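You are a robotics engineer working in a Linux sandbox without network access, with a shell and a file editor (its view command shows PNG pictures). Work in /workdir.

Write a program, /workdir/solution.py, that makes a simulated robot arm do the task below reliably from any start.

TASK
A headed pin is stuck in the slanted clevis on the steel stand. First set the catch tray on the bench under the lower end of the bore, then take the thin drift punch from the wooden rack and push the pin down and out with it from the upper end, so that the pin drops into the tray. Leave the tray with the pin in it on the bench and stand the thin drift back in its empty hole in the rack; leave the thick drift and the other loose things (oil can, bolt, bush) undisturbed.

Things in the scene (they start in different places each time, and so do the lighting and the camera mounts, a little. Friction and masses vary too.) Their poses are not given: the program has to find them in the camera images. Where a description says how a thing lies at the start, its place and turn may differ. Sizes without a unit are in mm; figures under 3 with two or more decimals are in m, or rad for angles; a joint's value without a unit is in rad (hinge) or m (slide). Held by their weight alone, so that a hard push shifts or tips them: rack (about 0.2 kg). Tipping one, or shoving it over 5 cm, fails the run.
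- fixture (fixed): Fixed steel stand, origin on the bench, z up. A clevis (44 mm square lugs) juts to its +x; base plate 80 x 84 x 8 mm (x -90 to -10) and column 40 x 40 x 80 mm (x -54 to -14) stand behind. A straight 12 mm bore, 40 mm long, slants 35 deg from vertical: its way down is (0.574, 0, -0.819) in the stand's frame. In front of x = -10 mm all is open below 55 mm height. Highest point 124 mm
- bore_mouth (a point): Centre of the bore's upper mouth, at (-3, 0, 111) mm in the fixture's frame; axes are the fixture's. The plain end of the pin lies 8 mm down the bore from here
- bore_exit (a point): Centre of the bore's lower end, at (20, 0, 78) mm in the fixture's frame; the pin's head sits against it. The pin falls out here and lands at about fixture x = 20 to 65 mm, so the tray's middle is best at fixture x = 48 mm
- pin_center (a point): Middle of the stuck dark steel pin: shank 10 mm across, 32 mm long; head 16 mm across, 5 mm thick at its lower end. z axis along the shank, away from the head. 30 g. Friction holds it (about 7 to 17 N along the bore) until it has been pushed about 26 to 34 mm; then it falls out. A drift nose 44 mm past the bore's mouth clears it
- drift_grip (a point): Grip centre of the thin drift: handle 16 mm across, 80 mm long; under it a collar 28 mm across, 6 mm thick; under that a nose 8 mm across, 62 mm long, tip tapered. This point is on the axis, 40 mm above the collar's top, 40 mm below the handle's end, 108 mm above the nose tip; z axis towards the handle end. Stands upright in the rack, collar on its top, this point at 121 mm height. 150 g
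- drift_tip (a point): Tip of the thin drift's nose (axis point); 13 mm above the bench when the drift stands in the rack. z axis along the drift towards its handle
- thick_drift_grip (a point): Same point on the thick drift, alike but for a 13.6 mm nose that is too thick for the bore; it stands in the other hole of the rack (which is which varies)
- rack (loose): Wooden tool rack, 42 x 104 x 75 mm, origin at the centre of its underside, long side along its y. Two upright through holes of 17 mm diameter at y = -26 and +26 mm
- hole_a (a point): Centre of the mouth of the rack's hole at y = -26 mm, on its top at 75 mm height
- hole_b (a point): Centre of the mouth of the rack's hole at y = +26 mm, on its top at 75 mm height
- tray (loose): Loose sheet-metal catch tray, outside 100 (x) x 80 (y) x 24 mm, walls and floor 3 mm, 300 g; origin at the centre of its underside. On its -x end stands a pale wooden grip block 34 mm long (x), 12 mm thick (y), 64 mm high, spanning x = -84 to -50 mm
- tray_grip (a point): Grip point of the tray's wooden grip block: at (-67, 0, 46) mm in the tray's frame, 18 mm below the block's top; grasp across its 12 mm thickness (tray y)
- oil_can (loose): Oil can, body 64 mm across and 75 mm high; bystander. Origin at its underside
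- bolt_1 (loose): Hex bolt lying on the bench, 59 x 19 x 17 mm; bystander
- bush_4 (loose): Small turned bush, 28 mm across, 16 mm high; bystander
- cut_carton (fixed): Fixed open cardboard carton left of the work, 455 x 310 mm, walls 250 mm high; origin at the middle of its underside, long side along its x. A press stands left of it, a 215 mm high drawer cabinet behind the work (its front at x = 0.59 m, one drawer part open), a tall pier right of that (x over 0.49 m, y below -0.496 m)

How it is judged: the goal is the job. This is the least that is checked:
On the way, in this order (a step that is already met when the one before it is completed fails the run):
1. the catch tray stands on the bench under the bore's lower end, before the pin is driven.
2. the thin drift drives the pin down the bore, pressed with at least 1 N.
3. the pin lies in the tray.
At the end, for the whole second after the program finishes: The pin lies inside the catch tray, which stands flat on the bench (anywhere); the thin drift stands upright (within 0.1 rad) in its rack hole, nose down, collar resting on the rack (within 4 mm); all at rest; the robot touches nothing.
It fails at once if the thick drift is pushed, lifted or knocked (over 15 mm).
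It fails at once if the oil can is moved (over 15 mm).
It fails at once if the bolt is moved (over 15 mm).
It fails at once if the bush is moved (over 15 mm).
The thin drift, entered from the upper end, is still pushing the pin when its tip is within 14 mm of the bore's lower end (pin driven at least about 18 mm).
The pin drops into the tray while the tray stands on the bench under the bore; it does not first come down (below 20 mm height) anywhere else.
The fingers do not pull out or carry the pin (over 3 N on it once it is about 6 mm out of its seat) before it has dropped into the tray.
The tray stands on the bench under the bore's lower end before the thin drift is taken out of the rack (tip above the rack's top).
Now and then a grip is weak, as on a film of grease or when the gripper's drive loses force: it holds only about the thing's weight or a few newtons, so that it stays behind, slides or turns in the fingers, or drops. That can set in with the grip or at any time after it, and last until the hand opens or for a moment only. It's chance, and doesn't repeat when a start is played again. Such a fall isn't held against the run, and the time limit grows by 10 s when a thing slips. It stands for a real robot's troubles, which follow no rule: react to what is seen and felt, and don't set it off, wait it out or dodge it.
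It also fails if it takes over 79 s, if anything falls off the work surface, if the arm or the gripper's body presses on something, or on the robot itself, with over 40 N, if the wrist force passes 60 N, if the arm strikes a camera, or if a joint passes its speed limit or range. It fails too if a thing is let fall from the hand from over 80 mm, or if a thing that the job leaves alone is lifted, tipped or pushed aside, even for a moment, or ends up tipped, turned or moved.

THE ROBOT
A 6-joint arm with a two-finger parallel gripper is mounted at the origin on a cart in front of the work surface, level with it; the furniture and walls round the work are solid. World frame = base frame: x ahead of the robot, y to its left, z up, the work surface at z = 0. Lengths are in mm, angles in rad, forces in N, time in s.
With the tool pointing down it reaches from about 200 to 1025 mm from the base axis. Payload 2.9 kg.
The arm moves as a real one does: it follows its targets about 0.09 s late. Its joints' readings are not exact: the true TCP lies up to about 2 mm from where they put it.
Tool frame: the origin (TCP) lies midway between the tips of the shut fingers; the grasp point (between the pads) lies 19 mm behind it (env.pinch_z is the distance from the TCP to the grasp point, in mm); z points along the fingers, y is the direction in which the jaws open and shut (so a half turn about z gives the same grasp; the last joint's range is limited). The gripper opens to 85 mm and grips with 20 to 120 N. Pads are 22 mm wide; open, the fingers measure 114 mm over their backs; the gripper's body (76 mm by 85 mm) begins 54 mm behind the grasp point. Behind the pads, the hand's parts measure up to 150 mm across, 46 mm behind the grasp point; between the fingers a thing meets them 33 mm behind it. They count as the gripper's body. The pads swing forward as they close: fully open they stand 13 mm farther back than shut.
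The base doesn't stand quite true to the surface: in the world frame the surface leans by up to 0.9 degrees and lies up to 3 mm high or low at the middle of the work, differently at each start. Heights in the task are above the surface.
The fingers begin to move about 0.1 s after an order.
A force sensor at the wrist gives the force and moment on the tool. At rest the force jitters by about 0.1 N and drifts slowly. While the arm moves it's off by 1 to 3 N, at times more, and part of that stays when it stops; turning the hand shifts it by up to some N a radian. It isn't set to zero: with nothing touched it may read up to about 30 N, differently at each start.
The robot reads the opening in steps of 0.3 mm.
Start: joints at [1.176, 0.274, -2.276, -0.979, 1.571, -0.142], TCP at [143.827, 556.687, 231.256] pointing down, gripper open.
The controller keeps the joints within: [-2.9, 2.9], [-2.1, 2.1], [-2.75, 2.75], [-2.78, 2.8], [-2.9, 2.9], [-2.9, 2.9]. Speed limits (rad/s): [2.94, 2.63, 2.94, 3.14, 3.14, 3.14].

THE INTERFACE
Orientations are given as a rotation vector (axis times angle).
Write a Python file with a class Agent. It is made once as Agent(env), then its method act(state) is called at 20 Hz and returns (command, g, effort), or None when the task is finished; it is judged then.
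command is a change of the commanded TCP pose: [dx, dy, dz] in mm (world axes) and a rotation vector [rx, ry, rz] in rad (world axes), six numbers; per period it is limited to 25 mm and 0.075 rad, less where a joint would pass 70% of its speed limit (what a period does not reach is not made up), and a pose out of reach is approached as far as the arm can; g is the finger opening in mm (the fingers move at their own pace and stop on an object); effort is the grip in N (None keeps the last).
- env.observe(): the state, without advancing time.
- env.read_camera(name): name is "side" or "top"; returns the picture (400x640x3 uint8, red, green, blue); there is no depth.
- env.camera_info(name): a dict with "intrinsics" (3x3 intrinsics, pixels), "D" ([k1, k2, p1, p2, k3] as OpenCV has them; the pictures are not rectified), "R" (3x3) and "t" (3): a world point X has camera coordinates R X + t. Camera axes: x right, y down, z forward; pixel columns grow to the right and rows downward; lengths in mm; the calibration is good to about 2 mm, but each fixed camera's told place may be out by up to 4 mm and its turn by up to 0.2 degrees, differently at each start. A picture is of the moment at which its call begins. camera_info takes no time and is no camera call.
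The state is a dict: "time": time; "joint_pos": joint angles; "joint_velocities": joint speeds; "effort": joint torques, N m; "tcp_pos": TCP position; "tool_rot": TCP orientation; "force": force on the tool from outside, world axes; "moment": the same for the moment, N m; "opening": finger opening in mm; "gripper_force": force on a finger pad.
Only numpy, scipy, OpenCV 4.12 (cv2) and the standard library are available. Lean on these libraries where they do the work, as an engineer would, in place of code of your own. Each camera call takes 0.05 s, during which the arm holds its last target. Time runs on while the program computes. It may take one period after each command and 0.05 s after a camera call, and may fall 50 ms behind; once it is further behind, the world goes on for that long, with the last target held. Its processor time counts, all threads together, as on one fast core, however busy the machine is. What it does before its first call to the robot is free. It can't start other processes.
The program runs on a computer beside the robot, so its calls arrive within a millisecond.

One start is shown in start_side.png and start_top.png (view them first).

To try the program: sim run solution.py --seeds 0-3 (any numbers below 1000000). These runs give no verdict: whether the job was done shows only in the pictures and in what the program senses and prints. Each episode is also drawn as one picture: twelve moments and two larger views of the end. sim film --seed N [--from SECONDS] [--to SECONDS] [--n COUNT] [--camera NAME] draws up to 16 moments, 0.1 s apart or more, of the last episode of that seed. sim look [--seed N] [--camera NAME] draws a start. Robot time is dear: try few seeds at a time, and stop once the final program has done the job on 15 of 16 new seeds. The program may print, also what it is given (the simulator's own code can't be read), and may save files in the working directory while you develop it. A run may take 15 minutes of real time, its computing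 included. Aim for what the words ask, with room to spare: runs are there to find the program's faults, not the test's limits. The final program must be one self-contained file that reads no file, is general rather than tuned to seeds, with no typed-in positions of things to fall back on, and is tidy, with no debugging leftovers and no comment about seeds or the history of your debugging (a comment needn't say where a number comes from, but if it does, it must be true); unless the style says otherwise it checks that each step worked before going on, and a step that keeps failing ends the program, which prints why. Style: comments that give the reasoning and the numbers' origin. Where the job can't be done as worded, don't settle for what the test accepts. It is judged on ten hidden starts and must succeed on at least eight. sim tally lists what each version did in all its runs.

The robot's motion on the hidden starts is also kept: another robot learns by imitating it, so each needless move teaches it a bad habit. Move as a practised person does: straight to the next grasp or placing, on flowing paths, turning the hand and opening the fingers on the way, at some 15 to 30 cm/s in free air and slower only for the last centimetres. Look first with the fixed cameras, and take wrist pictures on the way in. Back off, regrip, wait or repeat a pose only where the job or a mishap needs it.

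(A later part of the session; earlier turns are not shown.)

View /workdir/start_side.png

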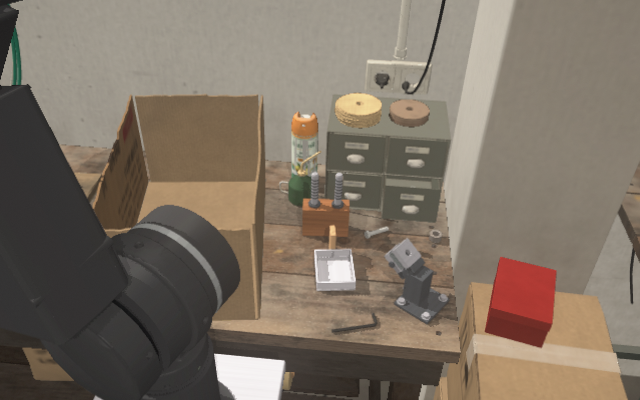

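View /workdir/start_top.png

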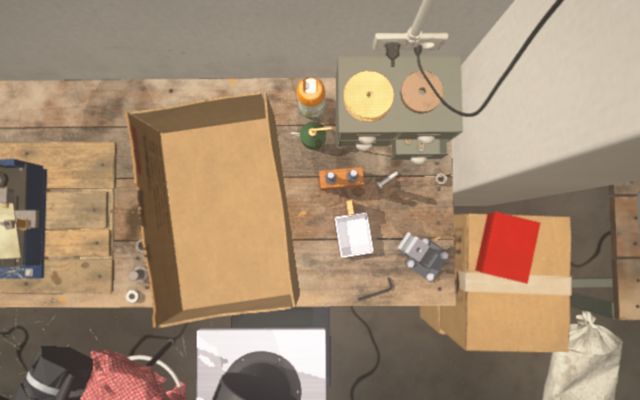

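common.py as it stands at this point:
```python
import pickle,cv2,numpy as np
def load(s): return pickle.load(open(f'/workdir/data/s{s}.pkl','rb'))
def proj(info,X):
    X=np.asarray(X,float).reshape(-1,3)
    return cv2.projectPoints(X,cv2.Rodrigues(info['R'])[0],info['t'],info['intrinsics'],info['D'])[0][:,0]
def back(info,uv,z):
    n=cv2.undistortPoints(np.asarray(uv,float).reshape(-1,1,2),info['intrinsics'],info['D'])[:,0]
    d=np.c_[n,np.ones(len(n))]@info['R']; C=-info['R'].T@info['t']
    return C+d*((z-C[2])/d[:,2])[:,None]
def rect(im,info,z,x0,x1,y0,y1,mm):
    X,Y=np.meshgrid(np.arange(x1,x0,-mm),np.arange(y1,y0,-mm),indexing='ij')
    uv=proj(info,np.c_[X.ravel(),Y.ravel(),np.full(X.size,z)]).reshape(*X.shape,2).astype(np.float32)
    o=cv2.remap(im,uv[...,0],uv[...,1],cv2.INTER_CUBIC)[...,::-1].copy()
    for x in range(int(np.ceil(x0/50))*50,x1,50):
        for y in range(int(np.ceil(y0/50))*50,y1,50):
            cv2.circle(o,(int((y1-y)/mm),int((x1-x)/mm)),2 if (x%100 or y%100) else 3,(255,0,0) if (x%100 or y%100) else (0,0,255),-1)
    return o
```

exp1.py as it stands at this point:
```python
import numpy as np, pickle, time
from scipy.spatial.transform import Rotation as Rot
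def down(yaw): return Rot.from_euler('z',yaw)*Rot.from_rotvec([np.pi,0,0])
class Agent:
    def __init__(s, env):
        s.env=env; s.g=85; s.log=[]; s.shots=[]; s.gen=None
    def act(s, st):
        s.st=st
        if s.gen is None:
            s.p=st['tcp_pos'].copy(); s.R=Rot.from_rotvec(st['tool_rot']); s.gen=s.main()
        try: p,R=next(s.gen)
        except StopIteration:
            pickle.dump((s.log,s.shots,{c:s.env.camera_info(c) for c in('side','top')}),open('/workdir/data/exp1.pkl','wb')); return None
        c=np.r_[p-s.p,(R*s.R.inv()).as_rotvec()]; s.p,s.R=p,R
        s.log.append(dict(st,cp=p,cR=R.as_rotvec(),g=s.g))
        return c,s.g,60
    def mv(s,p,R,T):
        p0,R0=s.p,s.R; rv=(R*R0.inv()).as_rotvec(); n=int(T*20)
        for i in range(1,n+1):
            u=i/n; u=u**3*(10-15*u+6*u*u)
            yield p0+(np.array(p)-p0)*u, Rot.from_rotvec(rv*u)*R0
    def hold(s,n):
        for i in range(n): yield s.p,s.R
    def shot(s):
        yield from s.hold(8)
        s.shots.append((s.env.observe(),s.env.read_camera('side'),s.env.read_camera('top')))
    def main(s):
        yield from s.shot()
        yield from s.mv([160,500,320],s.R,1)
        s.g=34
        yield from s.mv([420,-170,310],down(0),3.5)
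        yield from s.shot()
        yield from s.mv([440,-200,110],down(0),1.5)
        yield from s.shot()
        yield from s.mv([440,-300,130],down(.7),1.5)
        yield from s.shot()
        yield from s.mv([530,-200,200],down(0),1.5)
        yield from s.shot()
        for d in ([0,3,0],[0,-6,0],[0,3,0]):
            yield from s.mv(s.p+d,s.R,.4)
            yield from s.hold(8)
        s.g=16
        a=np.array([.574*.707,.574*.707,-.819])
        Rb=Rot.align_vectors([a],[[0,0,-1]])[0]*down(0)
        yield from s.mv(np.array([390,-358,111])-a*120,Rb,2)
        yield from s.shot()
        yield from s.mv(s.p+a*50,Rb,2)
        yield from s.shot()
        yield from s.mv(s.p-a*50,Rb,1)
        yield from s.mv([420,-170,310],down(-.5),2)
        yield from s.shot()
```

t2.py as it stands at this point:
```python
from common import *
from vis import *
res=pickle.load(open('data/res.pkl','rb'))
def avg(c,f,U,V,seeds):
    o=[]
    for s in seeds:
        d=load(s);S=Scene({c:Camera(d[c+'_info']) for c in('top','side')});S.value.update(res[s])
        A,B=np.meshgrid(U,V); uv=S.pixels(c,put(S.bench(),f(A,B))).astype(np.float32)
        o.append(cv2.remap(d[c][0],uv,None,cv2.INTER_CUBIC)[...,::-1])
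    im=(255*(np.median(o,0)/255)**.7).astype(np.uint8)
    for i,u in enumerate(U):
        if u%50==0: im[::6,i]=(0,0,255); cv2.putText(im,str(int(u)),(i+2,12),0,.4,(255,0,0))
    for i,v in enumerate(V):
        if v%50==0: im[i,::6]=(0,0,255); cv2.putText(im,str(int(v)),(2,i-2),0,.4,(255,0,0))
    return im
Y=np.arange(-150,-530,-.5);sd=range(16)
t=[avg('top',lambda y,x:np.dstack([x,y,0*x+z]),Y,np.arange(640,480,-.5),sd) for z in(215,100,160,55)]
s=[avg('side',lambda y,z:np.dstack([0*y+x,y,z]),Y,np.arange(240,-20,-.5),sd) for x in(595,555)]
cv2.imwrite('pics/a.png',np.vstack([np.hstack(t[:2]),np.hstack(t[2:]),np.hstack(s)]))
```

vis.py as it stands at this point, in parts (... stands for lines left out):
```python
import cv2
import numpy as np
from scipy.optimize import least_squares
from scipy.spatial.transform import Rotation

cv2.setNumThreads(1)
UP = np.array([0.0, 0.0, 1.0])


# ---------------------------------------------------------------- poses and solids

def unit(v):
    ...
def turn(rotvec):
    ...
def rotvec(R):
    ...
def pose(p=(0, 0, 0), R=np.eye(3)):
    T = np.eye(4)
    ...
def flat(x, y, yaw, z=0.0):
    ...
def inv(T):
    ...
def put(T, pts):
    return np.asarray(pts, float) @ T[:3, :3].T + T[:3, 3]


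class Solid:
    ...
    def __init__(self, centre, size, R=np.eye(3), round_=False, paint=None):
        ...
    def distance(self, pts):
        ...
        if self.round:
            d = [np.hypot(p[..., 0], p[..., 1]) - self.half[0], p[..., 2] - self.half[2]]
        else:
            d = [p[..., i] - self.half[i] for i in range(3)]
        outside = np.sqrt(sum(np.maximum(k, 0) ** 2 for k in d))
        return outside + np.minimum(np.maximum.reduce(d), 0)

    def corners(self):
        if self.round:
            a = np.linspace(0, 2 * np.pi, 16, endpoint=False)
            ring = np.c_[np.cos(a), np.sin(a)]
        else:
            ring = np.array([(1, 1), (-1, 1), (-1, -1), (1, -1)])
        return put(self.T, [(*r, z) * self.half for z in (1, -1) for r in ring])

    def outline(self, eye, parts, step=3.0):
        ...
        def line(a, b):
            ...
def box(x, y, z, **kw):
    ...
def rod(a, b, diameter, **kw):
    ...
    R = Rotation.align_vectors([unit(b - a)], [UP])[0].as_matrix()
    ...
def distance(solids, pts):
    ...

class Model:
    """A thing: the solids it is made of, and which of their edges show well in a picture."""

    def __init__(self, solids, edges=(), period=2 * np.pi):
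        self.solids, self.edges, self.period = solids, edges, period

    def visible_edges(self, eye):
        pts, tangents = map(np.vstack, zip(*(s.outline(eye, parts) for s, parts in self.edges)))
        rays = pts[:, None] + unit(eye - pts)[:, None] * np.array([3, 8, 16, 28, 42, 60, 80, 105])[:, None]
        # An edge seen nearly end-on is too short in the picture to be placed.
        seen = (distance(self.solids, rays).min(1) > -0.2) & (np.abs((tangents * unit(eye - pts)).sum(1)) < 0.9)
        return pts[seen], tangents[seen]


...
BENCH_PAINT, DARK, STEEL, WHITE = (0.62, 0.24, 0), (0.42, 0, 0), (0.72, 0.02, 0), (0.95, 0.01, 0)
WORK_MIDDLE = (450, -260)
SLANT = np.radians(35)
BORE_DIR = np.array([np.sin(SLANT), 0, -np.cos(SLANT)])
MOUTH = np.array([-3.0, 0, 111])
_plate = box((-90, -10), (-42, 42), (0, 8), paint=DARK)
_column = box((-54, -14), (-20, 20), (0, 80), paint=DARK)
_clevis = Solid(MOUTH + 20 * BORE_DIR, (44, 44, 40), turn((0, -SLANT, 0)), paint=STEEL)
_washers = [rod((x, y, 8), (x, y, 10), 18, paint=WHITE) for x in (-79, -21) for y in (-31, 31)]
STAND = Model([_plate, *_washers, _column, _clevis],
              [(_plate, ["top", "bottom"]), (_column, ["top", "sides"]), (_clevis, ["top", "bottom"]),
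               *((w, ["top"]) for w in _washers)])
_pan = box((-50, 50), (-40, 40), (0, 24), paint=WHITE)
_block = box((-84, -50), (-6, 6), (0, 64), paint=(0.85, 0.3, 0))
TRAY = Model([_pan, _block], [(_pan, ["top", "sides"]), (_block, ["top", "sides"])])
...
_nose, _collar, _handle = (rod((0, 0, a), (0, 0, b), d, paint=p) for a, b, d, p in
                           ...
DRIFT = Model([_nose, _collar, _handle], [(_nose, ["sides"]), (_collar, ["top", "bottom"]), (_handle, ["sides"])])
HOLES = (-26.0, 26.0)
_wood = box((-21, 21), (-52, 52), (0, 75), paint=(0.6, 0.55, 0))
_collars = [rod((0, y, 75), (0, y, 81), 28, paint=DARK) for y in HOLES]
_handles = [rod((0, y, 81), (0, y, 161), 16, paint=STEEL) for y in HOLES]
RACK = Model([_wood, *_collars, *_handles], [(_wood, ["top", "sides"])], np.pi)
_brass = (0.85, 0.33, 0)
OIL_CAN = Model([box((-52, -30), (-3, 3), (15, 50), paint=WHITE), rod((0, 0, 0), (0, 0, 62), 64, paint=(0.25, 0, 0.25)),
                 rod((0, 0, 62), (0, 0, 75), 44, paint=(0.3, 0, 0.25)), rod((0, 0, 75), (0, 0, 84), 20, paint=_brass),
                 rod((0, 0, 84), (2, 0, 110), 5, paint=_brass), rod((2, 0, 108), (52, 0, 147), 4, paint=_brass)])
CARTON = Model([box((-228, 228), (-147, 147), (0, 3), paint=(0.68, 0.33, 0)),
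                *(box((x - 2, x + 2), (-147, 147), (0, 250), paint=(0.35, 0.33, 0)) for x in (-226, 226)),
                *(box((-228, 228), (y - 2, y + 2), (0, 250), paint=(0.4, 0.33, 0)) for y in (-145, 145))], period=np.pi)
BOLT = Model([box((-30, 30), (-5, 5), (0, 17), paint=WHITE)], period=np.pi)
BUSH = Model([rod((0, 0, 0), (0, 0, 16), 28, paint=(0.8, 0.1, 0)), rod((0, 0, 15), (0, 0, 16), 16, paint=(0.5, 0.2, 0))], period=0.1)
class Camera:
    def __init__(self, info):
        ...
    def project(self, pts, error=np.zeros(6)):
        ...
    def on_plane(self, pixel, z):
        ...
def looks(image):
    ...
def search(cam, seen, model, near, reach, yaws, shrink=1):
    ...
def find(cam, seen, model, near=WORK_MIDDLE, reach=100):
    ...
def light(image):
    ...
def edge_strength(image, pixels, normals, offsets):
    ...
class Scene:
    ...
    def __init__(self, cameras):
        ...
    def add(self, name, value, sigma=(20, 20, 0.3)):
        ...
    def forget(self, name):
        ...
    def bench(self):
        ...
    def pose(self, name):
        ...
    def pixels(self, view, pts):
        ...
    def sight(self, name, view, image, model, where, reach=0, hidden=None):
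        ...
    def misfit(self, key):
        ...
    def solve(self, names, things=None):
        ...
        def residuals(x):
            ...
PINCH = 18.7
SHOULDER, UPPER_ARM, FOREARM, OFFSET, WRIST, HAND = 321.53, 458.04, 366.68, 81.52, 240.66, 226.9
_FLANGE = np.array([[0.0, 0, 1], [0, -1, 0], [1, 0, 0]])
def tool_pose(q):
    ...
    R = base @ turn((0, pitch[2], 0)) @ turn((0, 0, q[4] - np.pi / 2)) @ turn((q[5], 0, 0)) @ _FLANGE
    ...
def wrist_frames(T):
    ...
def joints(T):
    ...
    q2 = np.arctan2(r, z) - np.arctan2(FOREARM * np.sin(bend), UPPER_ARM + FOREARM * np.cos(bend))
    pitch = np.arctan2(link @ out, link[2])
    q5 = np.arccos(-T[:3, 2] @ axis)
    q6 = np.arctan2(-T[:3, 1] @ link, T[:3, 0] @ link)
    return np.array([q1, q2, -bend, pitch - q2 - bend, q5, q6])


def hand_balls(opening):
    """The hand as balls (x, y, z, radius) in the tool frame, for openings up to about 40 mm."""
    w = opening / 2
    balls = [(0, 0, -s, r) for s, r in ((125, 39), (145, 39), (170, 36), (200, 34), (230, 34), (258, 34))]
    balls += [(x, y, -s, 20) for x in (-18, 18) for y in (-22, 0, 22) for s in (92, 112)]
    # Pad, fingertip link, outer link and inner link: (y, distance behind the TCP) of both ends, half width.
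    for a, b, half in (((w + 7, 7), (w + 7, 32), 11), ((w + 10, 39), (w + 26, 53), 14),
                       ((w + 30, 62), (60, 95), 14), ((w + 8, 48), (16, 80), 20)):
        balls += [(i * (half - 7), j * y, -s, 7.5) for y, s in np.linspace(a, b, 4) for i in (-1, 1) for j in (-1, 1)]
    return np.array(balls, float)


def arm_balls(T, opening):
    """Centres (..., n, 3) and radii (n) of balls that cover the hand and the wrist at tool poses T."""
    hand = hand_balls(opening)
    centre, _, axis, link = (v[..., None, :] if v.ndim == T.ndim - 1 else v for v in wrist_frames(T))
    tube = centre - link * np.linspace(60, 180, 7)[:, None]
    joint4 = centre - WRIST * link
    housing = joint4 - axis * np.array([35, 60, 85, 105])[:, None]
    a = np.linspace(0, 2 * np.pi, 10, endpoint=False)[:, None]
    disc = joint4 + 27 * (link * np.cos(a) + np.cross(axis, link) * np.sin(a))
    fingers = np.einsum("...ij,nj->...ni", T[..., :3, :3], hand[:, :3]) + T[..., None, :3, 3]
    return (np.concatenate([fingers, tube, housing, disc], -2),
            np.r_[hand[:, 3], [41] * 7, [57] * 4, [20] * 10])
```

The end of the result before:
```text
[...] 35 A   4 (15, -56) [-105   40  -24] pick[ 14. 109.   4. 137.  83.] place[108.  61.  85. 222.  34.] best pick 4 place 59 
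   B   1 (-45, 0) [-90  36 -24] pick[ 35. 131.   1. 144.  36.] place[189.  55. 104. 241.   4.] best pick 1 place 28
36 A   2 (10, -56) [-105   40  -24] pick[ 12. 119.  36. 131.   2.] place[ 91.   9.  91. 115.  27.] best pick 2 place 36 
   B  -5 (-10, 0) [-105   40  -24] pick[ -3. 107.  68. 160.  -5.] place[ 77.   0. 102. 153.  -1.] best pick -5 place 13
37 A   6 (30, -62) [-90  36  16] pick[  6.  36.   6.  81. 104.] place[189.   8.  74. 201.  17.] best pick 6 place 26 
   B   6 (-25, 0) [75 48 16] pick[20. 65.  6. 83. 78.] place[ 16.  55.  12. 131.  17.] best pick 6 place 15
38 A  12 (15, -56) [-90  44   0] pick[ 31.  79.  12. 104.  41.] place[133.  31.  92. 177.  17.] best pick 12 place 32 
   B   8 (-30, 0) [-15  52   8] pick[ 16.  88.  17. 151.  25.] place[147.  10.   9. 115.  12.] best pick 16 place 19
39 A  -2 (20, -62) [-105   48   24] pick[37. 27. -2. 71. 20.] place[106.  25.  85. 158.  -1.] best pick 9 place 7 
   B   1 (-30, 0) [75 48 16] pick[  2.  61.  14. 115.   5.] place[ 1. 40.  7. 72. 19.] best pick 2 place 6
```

```bash
cd /workdir; cat > t5.py <<'E'
from common import *
from vis import *
np.set_printoptions(precision=2,suppress=True,linewidth=200)
log,shots,info=pickle.load(open('data/exp1.pkl','rb'))
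t=np.array([l['time'] for l in log]);q=np.array([l['joint_pos'] for l in log]);qc=np.array([joints(pose(l['cp'],turn(l['cR']))) for l in log]);tau=np.array([l['effort'] for l in log])
for j in range(6):
    A=[];b=[]
    for k in range(8,len(t)):
        if abs(t[k]-t[k-7]-.35)<1e-3 and np.ptp(q[k-4:k+1,j])<1.5e-4 and np.ptp(q[k-4:k+1],axis=0).max()<3e-3:
            A.append([qc[k-i,j]-q[k,j] for i in range(1,7)]);b.append(tau[k,j]-tau[k-1,j])
    A=np.array(A);b=np.array(b);x=np.linalg.lstsq(A,b,rcond=1e-3)[0]
    Ki=x.sum()/.05; Kp=-(x*(np.arange(1,7)-2.3)).sum()
    print(j,len(b),x,'Ki',Ki,'Kp',Kp,'res',np.std(A@x-b),np.std(b))
# lag in steady motion
v=np.gradient(q,t,axis=0)
for j in range(6):
    k=abs(v[:,j])>.15
    print(j,np.median((qc-q)[k,j]/v[k,j]))
E
python3 t5.py
```

```text
0 40 [ 3080.23  -283.58 -2246.76 -2476.22  5769.24 -3615.75] Ki 4542.989597953037 Kp 7502.85291332863 res 0.21563382202161685 3.522318015119889
1 67 [  7674.9   -9758.01   3836.75   6286.37 -12567.23   5532.38] Ki 20102.972961628366 Kp 7139.14774894694 res 1.131168124192607 4.523321795044569
2 44 [ 2600.64 -3155.82  4938.56 -7235.41  5797.56 -2165.96] Ki 15591.297379173884 Kp 3637.939809664046 res 0.23639821532826522 2.711040252035313
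3 51 [ 1042.37 -1924.06  4167.03 -6339.66  5493.71 -2192.78] Ki 4932.093051738511 Kp 1918.6343744958995 res 0.10122129837268365 1.1833957491384566
4 65 [ 208.38   39.82 -331.91  582.39  200.96 -639.49] Ki 1202.9207636091542 Kp 1348.6483269711284 res 0.03653385845153654 0.27264436213006604
5 31 [  40.66  179.09   80.31 -513.36  512.81 -224.63] Ki 1497.2918733175156 Kp 369.6393693146342 res 0.02713026070663379 0.42071882947151845
0 0.14121273991391342
1 0.1402190361599637
2 0.1510699177674745
3 0.14321605598210846
4 0.13711009810294697
5 0.14199100400945286
```

```bash
cd /workdir; python3 - <<'E'
s=open('exp1.py').read()
a=s.index('    def main(s):')
s=open('vis.py').read()+s[:a].replace('exp1.pkl',"exp2_%d.pkl'%time.time_ns()+'")+'''    def main(s):
        yield from s.shot()
        yield from s.mv([160,500,320],s.R,.9)
        s.g=26
        yield from s.mv([420,-170,310],down(0),2.8)
        yield from s.mv([440,-200,190],down(0),1.)
        yield from s.shot()
        q0=joints(pose(s.p,s.R.as_matrix())); rng=np.random.default_rng(0)
        for i in range(60):
            T=tool_pose(q0+rng.choice([-1,1],6)*.0015)
            yield T[:3,3],Rot.from_matrix(T[:3,:3])
        yield from s.mv([420,-370,200],down(0),1.3)
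        yield from s.shot()
        yield from s.mv([420,-400,260],down(-1.57),1.6)
        yield from s.shot()
        s.g=46
        yield from s.mv([380,-380,200],Rot.from_euler('x',.6)*down(-1.57),1.2)
        yield from s.shot()
        yield from s.mv([380,-380,200],Rot.from_euler('x',.6)*down(0),1.6)
        yield from s.shot()
        yield from s.mv([460,-230,190],Rot.from_euler('y',.3)*down(0),1.6)
        yield from s.shot()
'''
open('exp2.py','w').write(s)
E
sim run exp2.py --seeds 3,7; ls data/exp2*
cat > t5.py <<'E'
from common import *
from vis import *
import glob
np.set_printoptions(precision=2,suppress=True,linewidth=200)
for f in glob.glob('data/exp2*'):
  log,shots,info=pickle.load(open(f,'rb'))
  t=np.array([l['time'] for l in log]);q=np.array([l['joint_pos'] for l in log]);qc=np.array([joints(pose(l['cp'],turn(l['cR']))) for l in log]);tau=np.array([l['effort'] for l in log])
  for j in range(6):
    A=[];b=[]
    for k in range(8,len(t)):
        if 6<t[k]<8.8 and np.ptp(q[k-2:k+1,j])<2e-4:
            A.append([qc[k-i,j]-q[k,j] for i in range(1,8)]);b.append(tau[k,j]-tau[k-1,j])
    A=np.array(A);b=np.array(b);x=np.linalg.lstsq(A,b,rcond=1e-3)[0]
    print(j,len(b),np.cumsum(x),'res',np.std(A@x-b),np.std(b))
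rows=[]
for st,a,b in shots[2:6]:
    T=pose(st['tcp_pos'],turn(st['tool_rot']));c,r=arm_balls(T,st['opening']);o=[]
    for n,im in(('side',a),('top',b)):
        cam=Camera(info[n]);u,v=cam.project(put(T,(0,0,-75))).astype(int)-55
        im=cv2.resize((255*(cv2.getRectSubPix(im,(110,110),(u+54.5,v+54.5))[...,::-1]/255)**.5).astype(np.uint8),None,fx=3.6,fy=3.6,interpolation=cv2.INTER_CUBIC)
        m=np.zeros(im.shape[:2],np.uint8)
        for ci,ri in zip(c[:-21],r):
            cv2.circle(m,tuple(np.int32((cam.project(ci)-[u,v]+.5)*3.6)),int(ri*cam.K[0,0]/np.linalg.norm(ci-cam.eye)*3.6),1,-1)
        cv2.drawContours(im,cv2.findContours(m,cv2.RETR_LIST,cv2.CHAIN_APPROX_NONE)[0],-1,(0,0,255)); o.append(im)
    rows.append(np.vstack(o))
cv2.imwrite('pics/a.png',np.hstack(rows))
E
python3 t5.py
```

View /workdir/pics/a.png

```text
seed 3: ran (19.8 s)
  peaks (forces smoothed over 0.04 s; joint_speed as a share of its limit): {'wrist_N': 1.13, 'joint_speed': 0.5}
seed 7: ran (19.8 s)
  peaks (forces smoothed over 0.04 s; joint_speed as a share of its limit): {'wrist_N': 1.15, 'joint_speed': 0.5}
seed 3 drawn, picture: /workdir/pics/film_45_3.png
seed 7 drawn, picture: /workdir/pics/film_45_7.png
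2 run
data/exp2_1799217277694612870.pkl
data/exp2_1799217283190757572.pkl
0 48 [2898.91 2680.88  195.82  267.68  628.14  774.63  842.52] res 0.6015345376687313 6.445845951589009
1 46 [4536.76 4798.25  763.02  719.65  924.56  939.04  825.24] res 0.8544134207049869 9.780970207099504
2 44 [1622.16 2149.9   800.89  681.69  689.28  684.4   688.11] res 0.1522643746863005 3.226637920460953
3 55 [455.09 847.36 482.45 352.28 301.56 275.49 258.13] res 0.03976280067730273 1.0781748713156734
4 54 [121.55 272.47 167.7  109.84  79.69  63.35  54.45] res 0.02146621714670413 0.36363011842153703
5 55 [ 80.2  192.74 126.28  82.86  59.92  48.04  42.15] res 0.01959093213065267 0.24059455992074155
0 48 [2893.59 2677.43  189.21  272.44  614.88  765.26  824.22] res 0.5716736567683536 6.438121989110042
1 46 [4548.97 4820.58  773.64  721.63  912.75  936.82  833.2 ] res 0.741161509635328 9.794490728458118
2 44 [1621.15 2149.27  800.37  678.87  686.97  682.    686.75] res 0.1542986693834197 3.224763701992784
3 55 [454.33 845.8  480.09 348.64 299.14 271.41 253.68] res 0.04245444352211213 1.0775097478233724
4 54 [122.87 272.69 168.65 110.64  80.61  64.23  54.81] res 0.022122427334470156 0.36295569000802114
5 55 [ 79.7  192.71 125.01  81.95  60.02  48.23  41.3 ] res 0.02018361516330787 0.24216278874197744
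```

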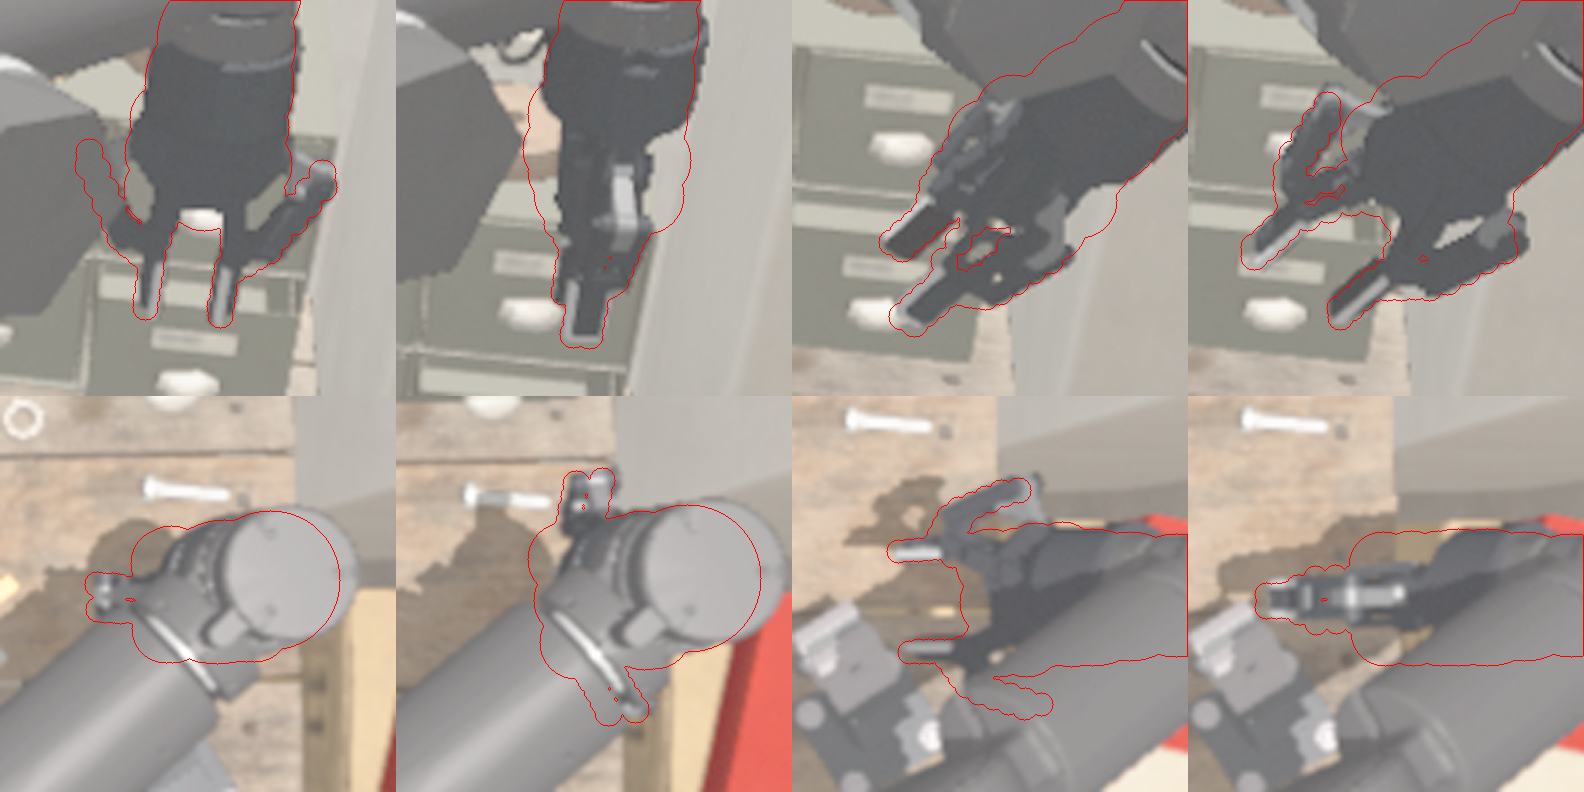

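```bash
cd /workdir; cat > t6.py <<'E'
from common import *
from vis import *
import glob
np.set_printoptions(precision=2,suppress=True,linewidth=200)
res=pickle.load(open('data/res.pkl','rb'))
M=dict(tray=TRAY,rack=RACK,stand=STAND)
def run(r,sb,draw=False):
  cap=rod((0,0,-sb+22),(0,0,-sb),2*r); CAP=Model([cap],[(cap,['top','sides'])]); out=[];crops=[]
  for f in ['data/exp1.pkl']+sorted(glob.glob('data/exp2*')):
    log,shots,info=pickle.load(open(f,'rb'))
    s=[k for k in (0,3,7) if np.allclose(load(k)['top_info']['t'],info['top']['t'])][0]
    S=Scene({c:Camera(info[c]) for c in info})
    for n in M: S.add(n,res[s][n])
    S.value.update(res[s]); d=load(s)
    for n in M:
        for c in info: S.sight(n,c,light(d[c][0]),M[n],lambda n=n:S.pose(n))
    for reach in (6,0):
      for i,(st,a,b) in enumerate(shots[1:]):
        T=pose(st['tcp_pos'],turn(st['tool_rot']))
        for c,im in(('side',a),('top',b)):
            if S.pixels(c,put(T,(0,0,-sb)))[1]>25: S.sight('cap%d'%i,c,light(im),CAP,lambda T=T:T,reach)
      S.solve(['top','side','bench',*M])
    e={c:np.concatenate([S.misfit(k) for k in S.sightings if k[0][:3]=='cap' and k[1]==c]) for c in info}
    out.append([np.mean(np.log1p((e[c]/.4)**2)) for c in e])
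    if draw:
        print(s,S.value['bench']*[1,57,57],S.value['top']*[1,1,1,57,57,57],S.value['side']*[1,1,1,57,57,57],S.value['stand']-res[s]['stand'])
        for key,(wh,pts,n,_) in S.sightings.items():
            if key[0][:3]!='cap' or s==7: continue
            c=key[1]; im=shots[1+int(key[0][3:])][1 if c=='side' else 2]
            u=S.pixels(c,put(wh(),(0,0,-sb))).astype(int)-32
            im=cv2.resize((255*(cv2.getRectSubPix(im,(64,64),tuple(u+31.5))[...,::-1]/255)**.6).astype(np.uint8),None,fx=4,fy=4,interpolation=cv2.INTER_CUBIC)
            for p,ee in zip(S.pixels(c,put(wh(),pts)),S.misfit(key)): cv2.circle(im,tuple(np.int32((p-u+.5)*4)),1,(255,0,0) if abs(ee)<.4 else (0,0,255),-1)
            crops.append(im)
  if draw: cv2.imwrite('pics/a.png',np.vstack([np.hstack(crops[i*6:i*6+6]) for i in range(len(crops)//6)]))
  return np.mean(out,0)
R={}
for r in (30.5,31.5,32.5):
    for sb in (282,285,288): R[r,sb]=run(r,sb); print(r,sb,R[r,sb])
run(*min(R,key=lambda k:R[k].sum()),True)
E
python3 t6.py
```

View /workdir/pics/a.png

```text
30.5 282 [1.   0.93]
30.5 285 [0.94 0.92]
30.5 288 [0.9  0.94]
31.5 282 [1.08 1.21]
31.5 285 [0.87 1.15]
31.5 288 [0.73 1.18]
32.5 282 [1.13 1.36]
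32.5 285 [1.09 1.36]
32.5 288 [1.02 1.38]
0 [-0.04  0.61  0.11] [-6.03 -1.86 -6.01 -0.07  0.1   0.21] [ 3.58 -2.21  1.5  -0.    0.02  0.01] [-1.36  0.01  0.01]
3 [-5.92  0.32 -0.55] [-1.8   1.28 -6.06  0.02  0.1   0.04] [ 3.26 -1.37 -1.38  0.2   0.14 -0.1 ] [-2.01  2.44 -0.  ]
7 [-3.55  0.72 -0.08] [-0.5   0.76 -3.43  0.08 -0.   -0.04] [ 5.75 -2.78 -1.8   0.19  0.04 -0.11] [-0.28 -0.09 -0.  ]
```

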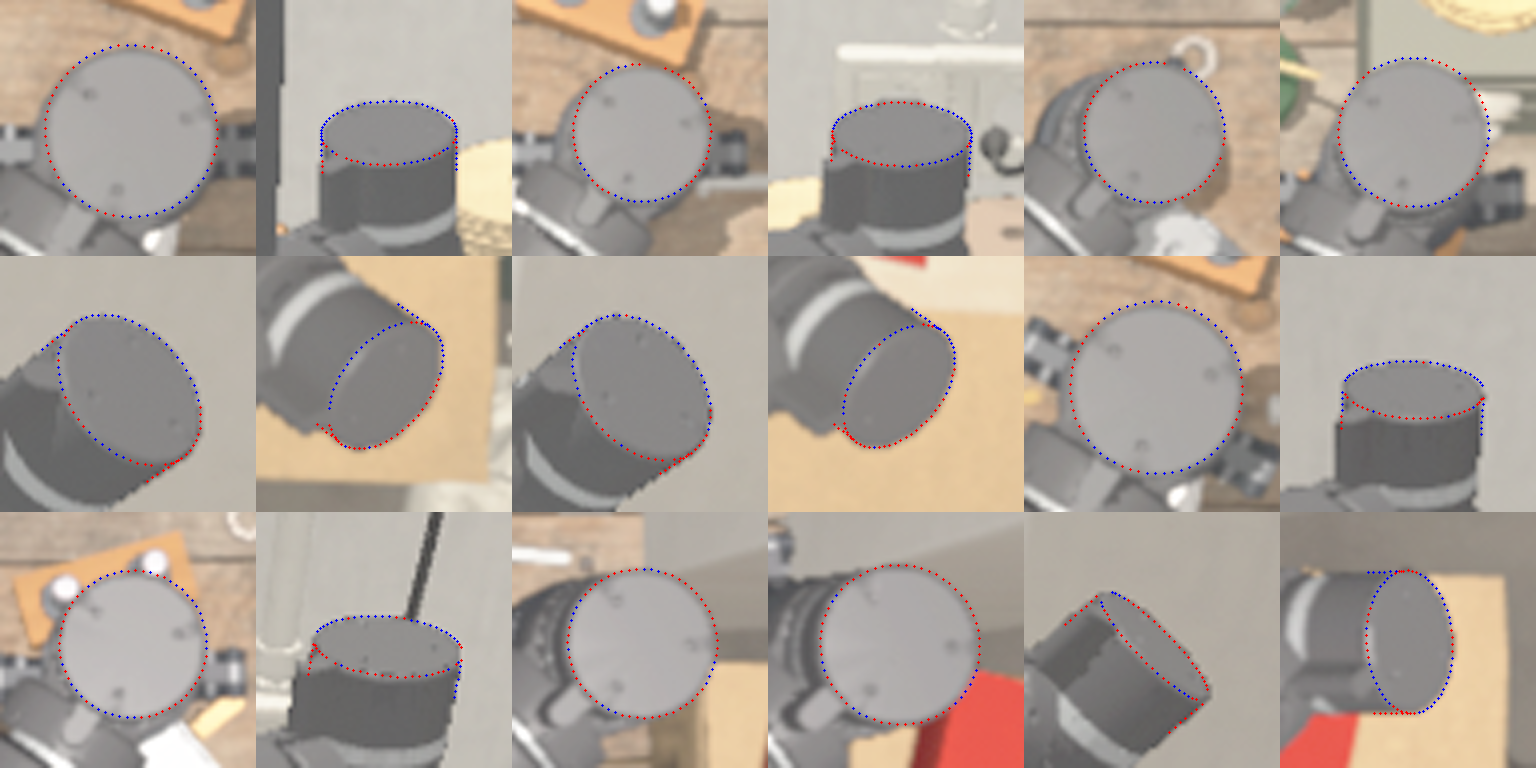

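```bash
cd /workdir; python3 - <<'E'
s=open('vis.py').read()
a=s.index('def hand_balls');b=s.index('def arm_balls')
s=s[:a]+'''@functools.cache
def hand_balls(opening):
    """The hand as balls (x, y, z, radius) in the tool frame, for openings up to about 50 mm.
    The sizes are the task's; the taper of the body and the run of the links are from pictures."""
    w = opening / 2
    balls = [(0, 0, -s, r) for s, r in ((138, 39), (155, 39), (175, 38), (200, 35), (230, 34), (258, 34))]
    balls += [(x, y, -88, 15) for x in (-9, 9) for y in (-14, 14)]
    balls += [(x, y, -110, 19) for x in (-13, 13) for y in (-24, 0, 24)]
    # Pad, fingertip link, outer link and inner link: (y, distance behind the TCP) of both ends, half width.
    for a, b, half in (((w + 7, 7), (w + 7, 32), 11), ((w + 10, 39), (w + 26, 53), 13),
                       ((w + 31, 62), (55 + w / 3, 96), 12), ((w + 8, 48), (16, 80), 19)):
        balls += [(i * (half - 7), j * y, -s, 7.5) for y, s in np.linspace(a, b, 4) for i in (-1, 1) for j in (-1, 1)]
    return np.array(balls, float)


'''+s[b:]
s=s.replace('import cv2\n','import functools\nimport itertools\nimport time\nfrom collections import deque\n\nimport cv2\n',1)
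s=s.replace('from scipy.optimize','from scipy.ndimage import map_coordinates\nfrom scipy.optimize').replace('from scipy.spatial.transform import Rotation','from scipy.spatial.transform import Rotation\nfrom scipy.stats import binom')
s=s.replace('''    return np.asarray(pts, float) @ T[:3, :3].T + T[:3, 3]
''','''    """Points moved by a pose, or by each of an array of poses."""
    if T.ndim == 2:
        return np.asarray(pts, float) @ T[:3, :3].T + T[:3, 3]
    return pts @ T[..., :3, :3].swapaxes(-1, -2) + T[..., None, :3, 3]
''')
s=s.replace('''np.einsum("...ij,nj->...ni", T[..., :3, :3], hand[:, :3]) + T[..., None, :3, 3]''','put(T, hand[:, :3])')
s=s.replace('''    def corners(self):''','''    def moved(self, T):
        T = T @ self.T
        return Solid(T[:3, 3], 2 * self.half, T[:3, :3], self.round)

    def corners(self):''')
s=s.replace('''    def visible_edges''','''    def at(self, T):
        return [s.moved(T) for s in self.solids]

    def visible_edges''')
open('vis.py','w').write(s)
E
cat > plan.py <<'E'


# ---------------------------------------------------------------- clearances and routes

THINKING = object()  # yielded between slices of a computation, so that the arm can move meanwhile
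DOWN = pose(R=turn((np.pi, 0, 0)))
ROOMY = 16.0  # clearance beyond which more is no better: about three times the cameras' error
LEVER = 180.0  # a turn of 1 rad counts as this many mm of travel

# Keep-out zones. The cabinet's front and height and the pier are as the task gives them; the
# cabinet's left side and its open drawer with the pull were measured in the two cameras' pictures.
FURNITURE = [box((590, 780), (-460, -188), (0, 215)), box((569, 600), (-455, -325), (0, 105)),
             box((555, 575), (-410, -368), (33, 58)), box((490, 800), (-800, -496), (0, 900))]


class Field:
    """Distance from the things that never move, tabulated on a grid."""
    LOW, HIGH, STEP = np.array([100, -620, -12]), np.array([700, 140, 340]), 6.0
    FAR = 75.0  # the biggest ball's radius plus ROOMY

    def __init__(self):
        self.low = self.LOW.astype(float)
        self.grid = np.full(((self.HIGH - self.LOW) / self.STEP).astype(int), self.FAR, np.float32)

    def add(self, solids):
        for solid in solids:
            corners = solid.corners()
            a, b = (np.clip(((edge - self.low) / self.STEP).astype(int), 0, self.grid.shape)
                    for edge in (corners.min(0) - self.FAR, corners.max(0) + self.FAR))
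            cells = tuple(map(slice, a, b))
            pts = np.moveaxis(np.mgrid[cells], 0, -1) * self.STEP + self.low
            self.grid[cells] = np.minimum(self.grid[cells], solid.distance(pts))
            yield THINKING

    def gaps(self, centres, radii, loose):
        """Gap between each ball and the nearest thing, fixed or among the `loose` solids."""
        pts = centres.reshape(-1, 3)
        d = map_coordinates(self.grid, ((pts - self.low) / self.STEP).T, order=1, mode="nearest")
        if loose:
            corners = np.vstack([s.corners() for s in loose])
            reach = np.broadcast_to(radii + ROOMY, centres.shape[:-1]).reshape(-1, 1)
            near = ((pts > corners.min(0) - reach) & (pts < corners.max(0) + reach)).all(1)
            d[near] = np.minimum(d[near], distance(loose, pts[near]))
        return np.minimum(d.reshape(centres.shape[:-1]) - radii, ROOMY)

    def body(self, opening, loose, grip=np.eye(4), load=None):
        """A function from poses to gaps. The tool is at pose @ grip; `load` is more balls to move."""
        def gaps(T):
            found = self.gaps(*arm_balls(T @ grip, opening), loose)
            if load is None:
                return found
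            return np.concatenate([found, self.gaps(put(T, load[:, :3]), load[:, 3], loose)], -1)
        return gaps


def route(start, goal, gaps, lift=0.0, level=False):
    """A short smooth curve between two poses that keeps its distance from things: a Bezier curve
    whose inner control points are moved by least squares. `lift` bows the first guess upwards;
    `level` allows only turns about the vertical. Returns the poses and their clearances."""
    count, order = 28, 5
    t = np.linspace(0, 1, count)
    basis = binom.pmf(np.arange(1, order), order, t[:, None])
    swing = rotvec(goal[:3, :3] @ start[:3, :3].T)
    base_R = Rotation.from_rotvec(np.outer(t, swing)).as_matrix() @ start[:3, :3]
    base_p = start[:3, 3] + np.outer(t, goal[:3, 3] - start[:3, 3])
    free = [0, 1, 2, 5] if level else list(range(6))
    # Bending costs what it adds to the squared length; the hand's turning is dearer than its travel.
    bend = np.kron(np.diff(np.eye(order + 1)[:, 1:-1], axis=0), np.diag(np.array([1, 1, 1, 2, 2, 2])[free])) * 0.035

    def poses(offsets):
        full = np.zeros((*offsets.shape[:-1], 6))
        full[..., free] = offsets
        T = np.zeros((*offsets.shape[:-1], 4, 4))
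        T[..., :3, :3] = Rotation.from_rotvec(full[..., 3:].reshape(-1, 3) / LEVER).as_matrix().reshape(
            *offsets.shape[:-1], 3, 3) @ base_R
        T[..., :3, 3], T[..., 3, 3] = base_p + full[..., :3], 1
        if level:  # a carried tray stays at its height, or above
            T[..., 2, 3] = np.maximum(T[..., 2, 3], base_p[:, 2])
        return T

    def crowding(offsets):
        short = ROOMY - gaps(poses(offsets))
        return ((short ** 4).sum(-1) ** 0.5) / ROOMY

    def residuals(x):
        return np.r_[crowding(basis @ x.reshape(order - 1, -1)), bend @ x]

    def jacobian(x):
        steps = np.vstack([np.zeros(len(free)), np.eye(len(free))])
        c = crowding(basis @ x.reshape(order - 1, -1) + steps[:, None])
        return np.vstack([(basis[:, :, None] * (c[1:] - c[0]).T[:, None]).reshape(count, -1), bend])

    x = np.zeros((order - 1, len(free)))
    x[:, 2] = lift
    x, cost = x.ravel(), np.inf
    for _ in range(8):
        fit = least_squares(residuals, x, jacobian, x_scale=20.0, max_nfev=4)
        x, gain, cost = fit.x, cost - fit.cost, fit.cost
        yield THINKING
        if gain < 0.03 * cost + 0.3:
            break
    path = poses(basis @ x.reshape(order - 1, -1))
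    return path, gaps(path).min(1)


def raised(T, height):
    return pose(height * UP) @ T


# ---------------------------------------------------------------- choosing the tray's grasp and place

_outline = [(x, y) for x in np.linspace(-46, 46, 11) for y in (-36, 36)]
_outline += [(x, y) for x in (-46, 46) for y in np.linspace(-27, 27, 7)]
TRAY_BALLS = np.array([(x, y, z, 4.5) for x, y in _outline for z in (4, 20)]
                      + [(x, y, 4, 4.5) for x in np.linspace(-30, 30, 5) for y in (-18, 0, 18)]
                      + [(x, 0, z, 6.5) for x in (-78, -66, -56) for z in (6, 24, 42, 58)])
GRIP_HEIGHT = 56  # of the grasp point on the 64 mm block: every mm higher lifts the wrist over the carton


def tray_grasps():
    """(tool pose in the tray's frame, thickness gripped, twist, cost) of each way to take the block.

    The wrist trails 240 mm behind the hand, 227 mm above the fingertips, so an upright hand would
    often put it into the carton's 250 mm wall. The hand therefore leans: outwards, with the jaws
    across the block's thickness, or sideways, with them across its length. Where even that is
    tight, the open jaws come in twisted, and closing them swings the tray into line."""
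    for lean, x, twist in itertools.product(range(-10, 36, 5), (-66, -57), (0, -10, -20, 10, 20)):
        R = turn((0, -np.radians(lean), 0)) @ turn((0, 0, np.pi))
        yield (pose((x, 0, GRIP_HEIGHT), R) @ DOWN @ pose(PINCH * UP), 12, np.radians(twist),
               0.03 * abs(lean) + 0.25 * abs(twist) + 0.1 * (x + 66))
    for lean in range(-45, 31, 5):
        R = turn((np.radians(lean), 0, 0)) @ turn((0, 0, np.pi / 2))
        yield pose((-67, 0, GRIP_HEIGHT), R) @ DOWN @ pose(PINCH * UP), 34, 0.0, 3 + 0.03 * abs(lean)


def swung(tray, twist):
    """The tray turned about its block."""
    return tray @ flat(-62, 0, twist) @ flat(62, 0, 0)


def catch_margin(stand, tray):
    """How far inside the tray's walls the pin comes down, at the least."""
    landing = put(inv(tray) @ stand, [(20, 0, 0), (55, 0, 0)])
    return ((47, 37) - np.abs(landing[:, :2])).min()


def tightness(gap):
    """Cost of a clearance: nothing from ROOMY on, steep towards contact."""
    return (ROOMY - np.minimum(gap, ROOMY)) ** 2 / 10 + 8 * np.maximum(3 - gap, 0)


def tray_options(field, loose, tray, stand):
    """Pairs of a grasp and a place under the bore, best first: (grasp, thickness, twist, place, gap)."""
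    def tray_gap(T):
        return field.gaps(put(T, TRAY_BALLS[:, :3]), TRAY_BALLS[:, 3], loose).min(-1)

    # For each direction of the block, keep the few best of the positions round the ideal one.
    places, place_costs, place_gaps = [], [], []
    for yaw in np.radians(np.arange(60, 301, 15)):
        spots = np.array([stand @ flat(x, y, yaw) for x in range(36, 65, 4) for y in range(-24, 25, 8)])
        margin = np.array([catch_margin(stand, T) for T in spots])
        spots, margin = spots[margin > 8], margin[margin > 8]
        gap = tray_gap(spots)
        cost = tightness(1.5 * gap) + 0.02 * np.maximum(28 - margin, 0) ** 2
        for _ in range(3):
            i = cost.argmin()
            if gap[i] > 2 and np.isfinite(cost[i]):
                places.append(spots[i]), place_costs.append(cost[i]), place_gaps.append(gap[i])
            cost[np.linalg.norm(spots[:, :2, 3] - spots[i, :2, 3], axis=1) < 12] = np.inf
        yield THINKING
    if not places:
        return []
    places = np.array(places)
    turning = np.array([np.linalg.norm(rotvec(T[:3, :3] @ tray[:3, :3].T)) for T in places])

    # For each grasp, keep its best twist only.
    picks = {}
    for grasp, thickness, twist, cost in tray_grasps():
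        start = swung(tray, twist)
        gap = field.body(thickness + 14, loose + (TRAY.at(tray) if not twist else [])[:0])(start @ grasp).min()
        if twist:
            gap = min(gap, 1.5 * tray_gap(start))
        picks.setdefault(grasp.tobytes(), []).append((cost + tightness(gap), gap, grasp, thickness, twist))
        yield THINKING
    options = []
    for cost, gap, grasp, thickness, twist in sorted((min(p, key=lambda o: o[0]) for p in picks.values()),
                                                     key=lambda o: o[0])[:18]:
        gaps = field.body(thickness + 12, loose)(places @ grasp).min(1)
        costs = cost + place_costs + tightness(gaps) + 2 * turning
        for i in np.argsort(costs)[:2]:
            options.append((costs[i], grasp, thickness, twist, places[i], min(gap, gaps[i], place_gaps[i])))
        yield THINKING
    return [o[1:] for o in sorted(options, key=lambda o: o[0])]
E
cat > t7.py <<'E'
from common import *
exec(open('vis.py').read()+open('plan.py').read())
np.set_printoptions(precision=0,suppress=True,linewidth=200)
res=pickle.load(open('data/res.pkl','rb'))
def run(g):
    try:
        while 1: next(g)
    except StopIteration as e: return e.value
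for s in range(40):
    v=res[s]; F=lambda n:flat(*v[n]); t0=time.process_time()
    f=Field(); run(f.add(FURNITURE+[box((-228,228),(-151,151),(0,250)).moved(F('carton'))]+STAND.at(F('stand'))+OIL_CAN.at(F('can'))+BOLT.at(F('bolt'))+BUSH.at(F('bush'))))
    t1=time.process_time(); loose=RACK.at(F('rack'))
    o=run(tray_options(f,loose,F('tray'),F('stand'))); t2=time.process_time()
    if not o: print(s,'blocked'); continue
    g,th,tw,pl,gap=o[0]
    p,c=run(route(raised(swung(F('tray'),tw),15),raised(pl,15),f.body(th,loose,g,TRAY_BALLS),level=True)); t3=time.process_time()
    l=inv(F('stand'))@pl
    print(s,th,'lean %.0f tw %.0f gap %.1f'%(np.degrees(np.arccos(-g[2,2])),np.degrees(tw),gap),l[:2,3],'b %.0f'%(np.degrees(np.arctan2(-l[1,0],-l[0,0]))),'route min %.1f'%c.min(),'len %.0f zmax %.0f'%(np.linalg.norm(np.diff(p[:,:3,3],axis=0),axis=1).sum(),p[:,2,3].max()),'t %.2f %.2f %.2f'%(t1-t0,t2-t1,t3-t2))
E
OMP_NUM_THREADS=1 python3 t7.py
```

```text
0 blocked
1 blocked
2 12 lean 15 tw 0 gap 6.4 [40. 24.] b -90 route min 5.0 len 181 zmax 35 t 0.16 0.71 0.36
3 12 lean 10 tw 0 gap 9.5 [40. -8.] b -90 route min 12.8 len 135 zmax 18 t 0.11 0.77 0.17
4 12 lean 10 tw 0 gap 7.5 [48. 16.] b -0 route min 8.7 len 133 zmax 22 t 0.12 0.74 0.24
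5 12 lean 20 tw 0 gap 11.5 [52. 16.] b -0 route min 14.6 len 119 zmax 18 t 0.12 0.74 0.17
6 12 lean 20 tw 20 gap 9.5 [40. 16.] b -90 route min 12.9 len 34 zmax 16 t 0.11 0.76 0.16
7 34 lean 30 tw 0 gap 11.5 [52. -8.] b -0 route min 14.6 len 166 zmax 15 t 0.11 0.80 0.06
8 12 lean 20 tw 0 gap 9.5 [40. 16.] b -90 route min 12.9 len 119 zmax 20 t 0.12 0.78 0.26
9 34 lean 20 tw 0 gap 11.1 [52. -8.] b -0 route min 13.3 len 132 zmax 15 t 0.12 0.74 0.21
10 12 lean 15 tw 0 gap 9.5 [40. -8.] b -90 route min 12.8 len 131 zmax 15 t 0.12 0.77 0.10
11 12 lean 15 tw 0 gap 9.5 [40. 16.] b -90 route min 12.8 len 55 zmax 16 t 0.09 0.76 0.15
12 12 lean 25 tw 0 gap 11.5 [ 52. -16.] b -0 route min 14.6 len 162 zmax 16 t 0.12 0.65 0.18
13 12 lean 15 tw -20 gap -0.6 [40. -8.] b -90 route min 11.6 len 121 zmax 19 t 0.11 0.67 0.20
14 12 lean 15 tw 0 gap 9.5 [40. 16.] b -90 route min 12.8 len 143 zmax 24 t 0.13 0.79 0.29
15 12 lean 15 tw 0 gap 7.2 [40.  0.] b -90 route min 7.2 len 129 zmax 17 t 0.10 0.73 0.14
16 12 lean 15 tw -10 gap 9.5 [ 40. -16.] b -90 route min 12.8 len 139 zmax 15 t 0.10 0.72 0.05
17 12 lean 25 tw 20 gap 5.1 [40. 24.] b -90 route min 11.3 len 77 zmax 31 t 0.09 0.72 0.24
18 blocked
19 12 lean 10 tw 10 gap 5.9 [40. 16.] b -90 route min 5.6 len 93 zmax 36 t 0.10 0.73 0.39
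20 34 lean 25 tw 0 gap 5.8 [52.  0.] b -0 route min 10.8 len 100 zmax 16 t 0.09 0.68 0.19
21 12 lean 15 tw 0 gap 9.5 [ 40. -16.] b -90 route min 12.8 len 177 zmax 18 t 0.09 0.75 0.15
22 12 lean 20 tw -10 gap 9.5 [40. -8.] b -90 route min 12.9 len 116 zmax 16 t 0.10 0.74 0.13
23 12 lean 20 tw 0 gap 9.5 [40.  8.] b -90 route min 12.8 len 149 zmax 17 t 0.08 0.59 0.19
24 12 lean 15 tw -20 gap 9.5 [40. -0.] b -90 route min 12.8 len 162 zmax 24 t 0.10 0.55 0.12
25 12 lean 10 tw 10 gap 9.5 [40. -0.] b -90 route min 12.9 len 103 zmax 15 t 0.08 0.70 0.10
26 12 lean 20 tw 0 gap 9.5 [40.  8.] b -90 route min 9.2 len 129 zmax 25 t 0.09 0.56 0.28
27 12 lean 25 tw -20 gap 9.5 [40. 16.] b -90 route min 9.9 len 117 zmax 24 t 0.07 0.64 0.17
28 34 lean 15 tw 0 gap 6.6 [52. -8.] b -0 route min 6.6 len 119 zmax 15 t 0.08 0.59 0.25
29 12 lean 15 tw 0 gap 9.5 [40.  8.] b -90 route min 12.9 len 167 zmax 16 t 0.09 0.58 0.10
30 12 lean 15 tw 0 gap 9.7 [52. 16.] b -0 route min 9.7 len 161 zmax 15 t 0.08 0.66 0.13
31 12 lean 15 tw 0 gap 9.5 [40.  8.] b -90 route min 12.0 len 128 zmax 25 t 0.08 0.76 0.22
32 12 lean 10 tw 0 gap 9.5 [40.  0.] b -90 route min 12.9 len 142 zmax 30 t 0.11 0.69 0.22
33 12 lean 20 tw 0 gap 9.5 [40. 24.] b -90 route min 11.2 len 137 zmax 24 t 0.08 0.64 0.25
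34 12 lean 15 tw 0 gap 9.5 [40. -8.] b -90 route min 9.7 len 86 zmax 26 t 0.08 0.61 0.15
35 12 lean 15 tw -10 gap 3.3 [40. -8.] b -90 route min 8.6 len 178 zmax 19 t 0.07 0.53 0.14
36 12 lean 10 tw -10 gap 9.5 [40. -0.] b -90 route min 12.8 len 138 zmax 38 t 0.08 0.55 0.24
37 12 lean 20 tw -10 gap 9.2 [40. 24.] b -90 route min 5.0 len 195 zmax 28 t 0.07 0.53 0.41
38 12 lean 15 tw 0 gap 10.8 [48.  0.] b -90 route min 11.5 len 150 zmax 30 t 0.07 0.53 0.12
39 12 lean 20 tw -10 gap 3.5 [48. 24.] b -105 route min 3.5 len 159 zmax 32 t 0.07 0.54 0.20
```

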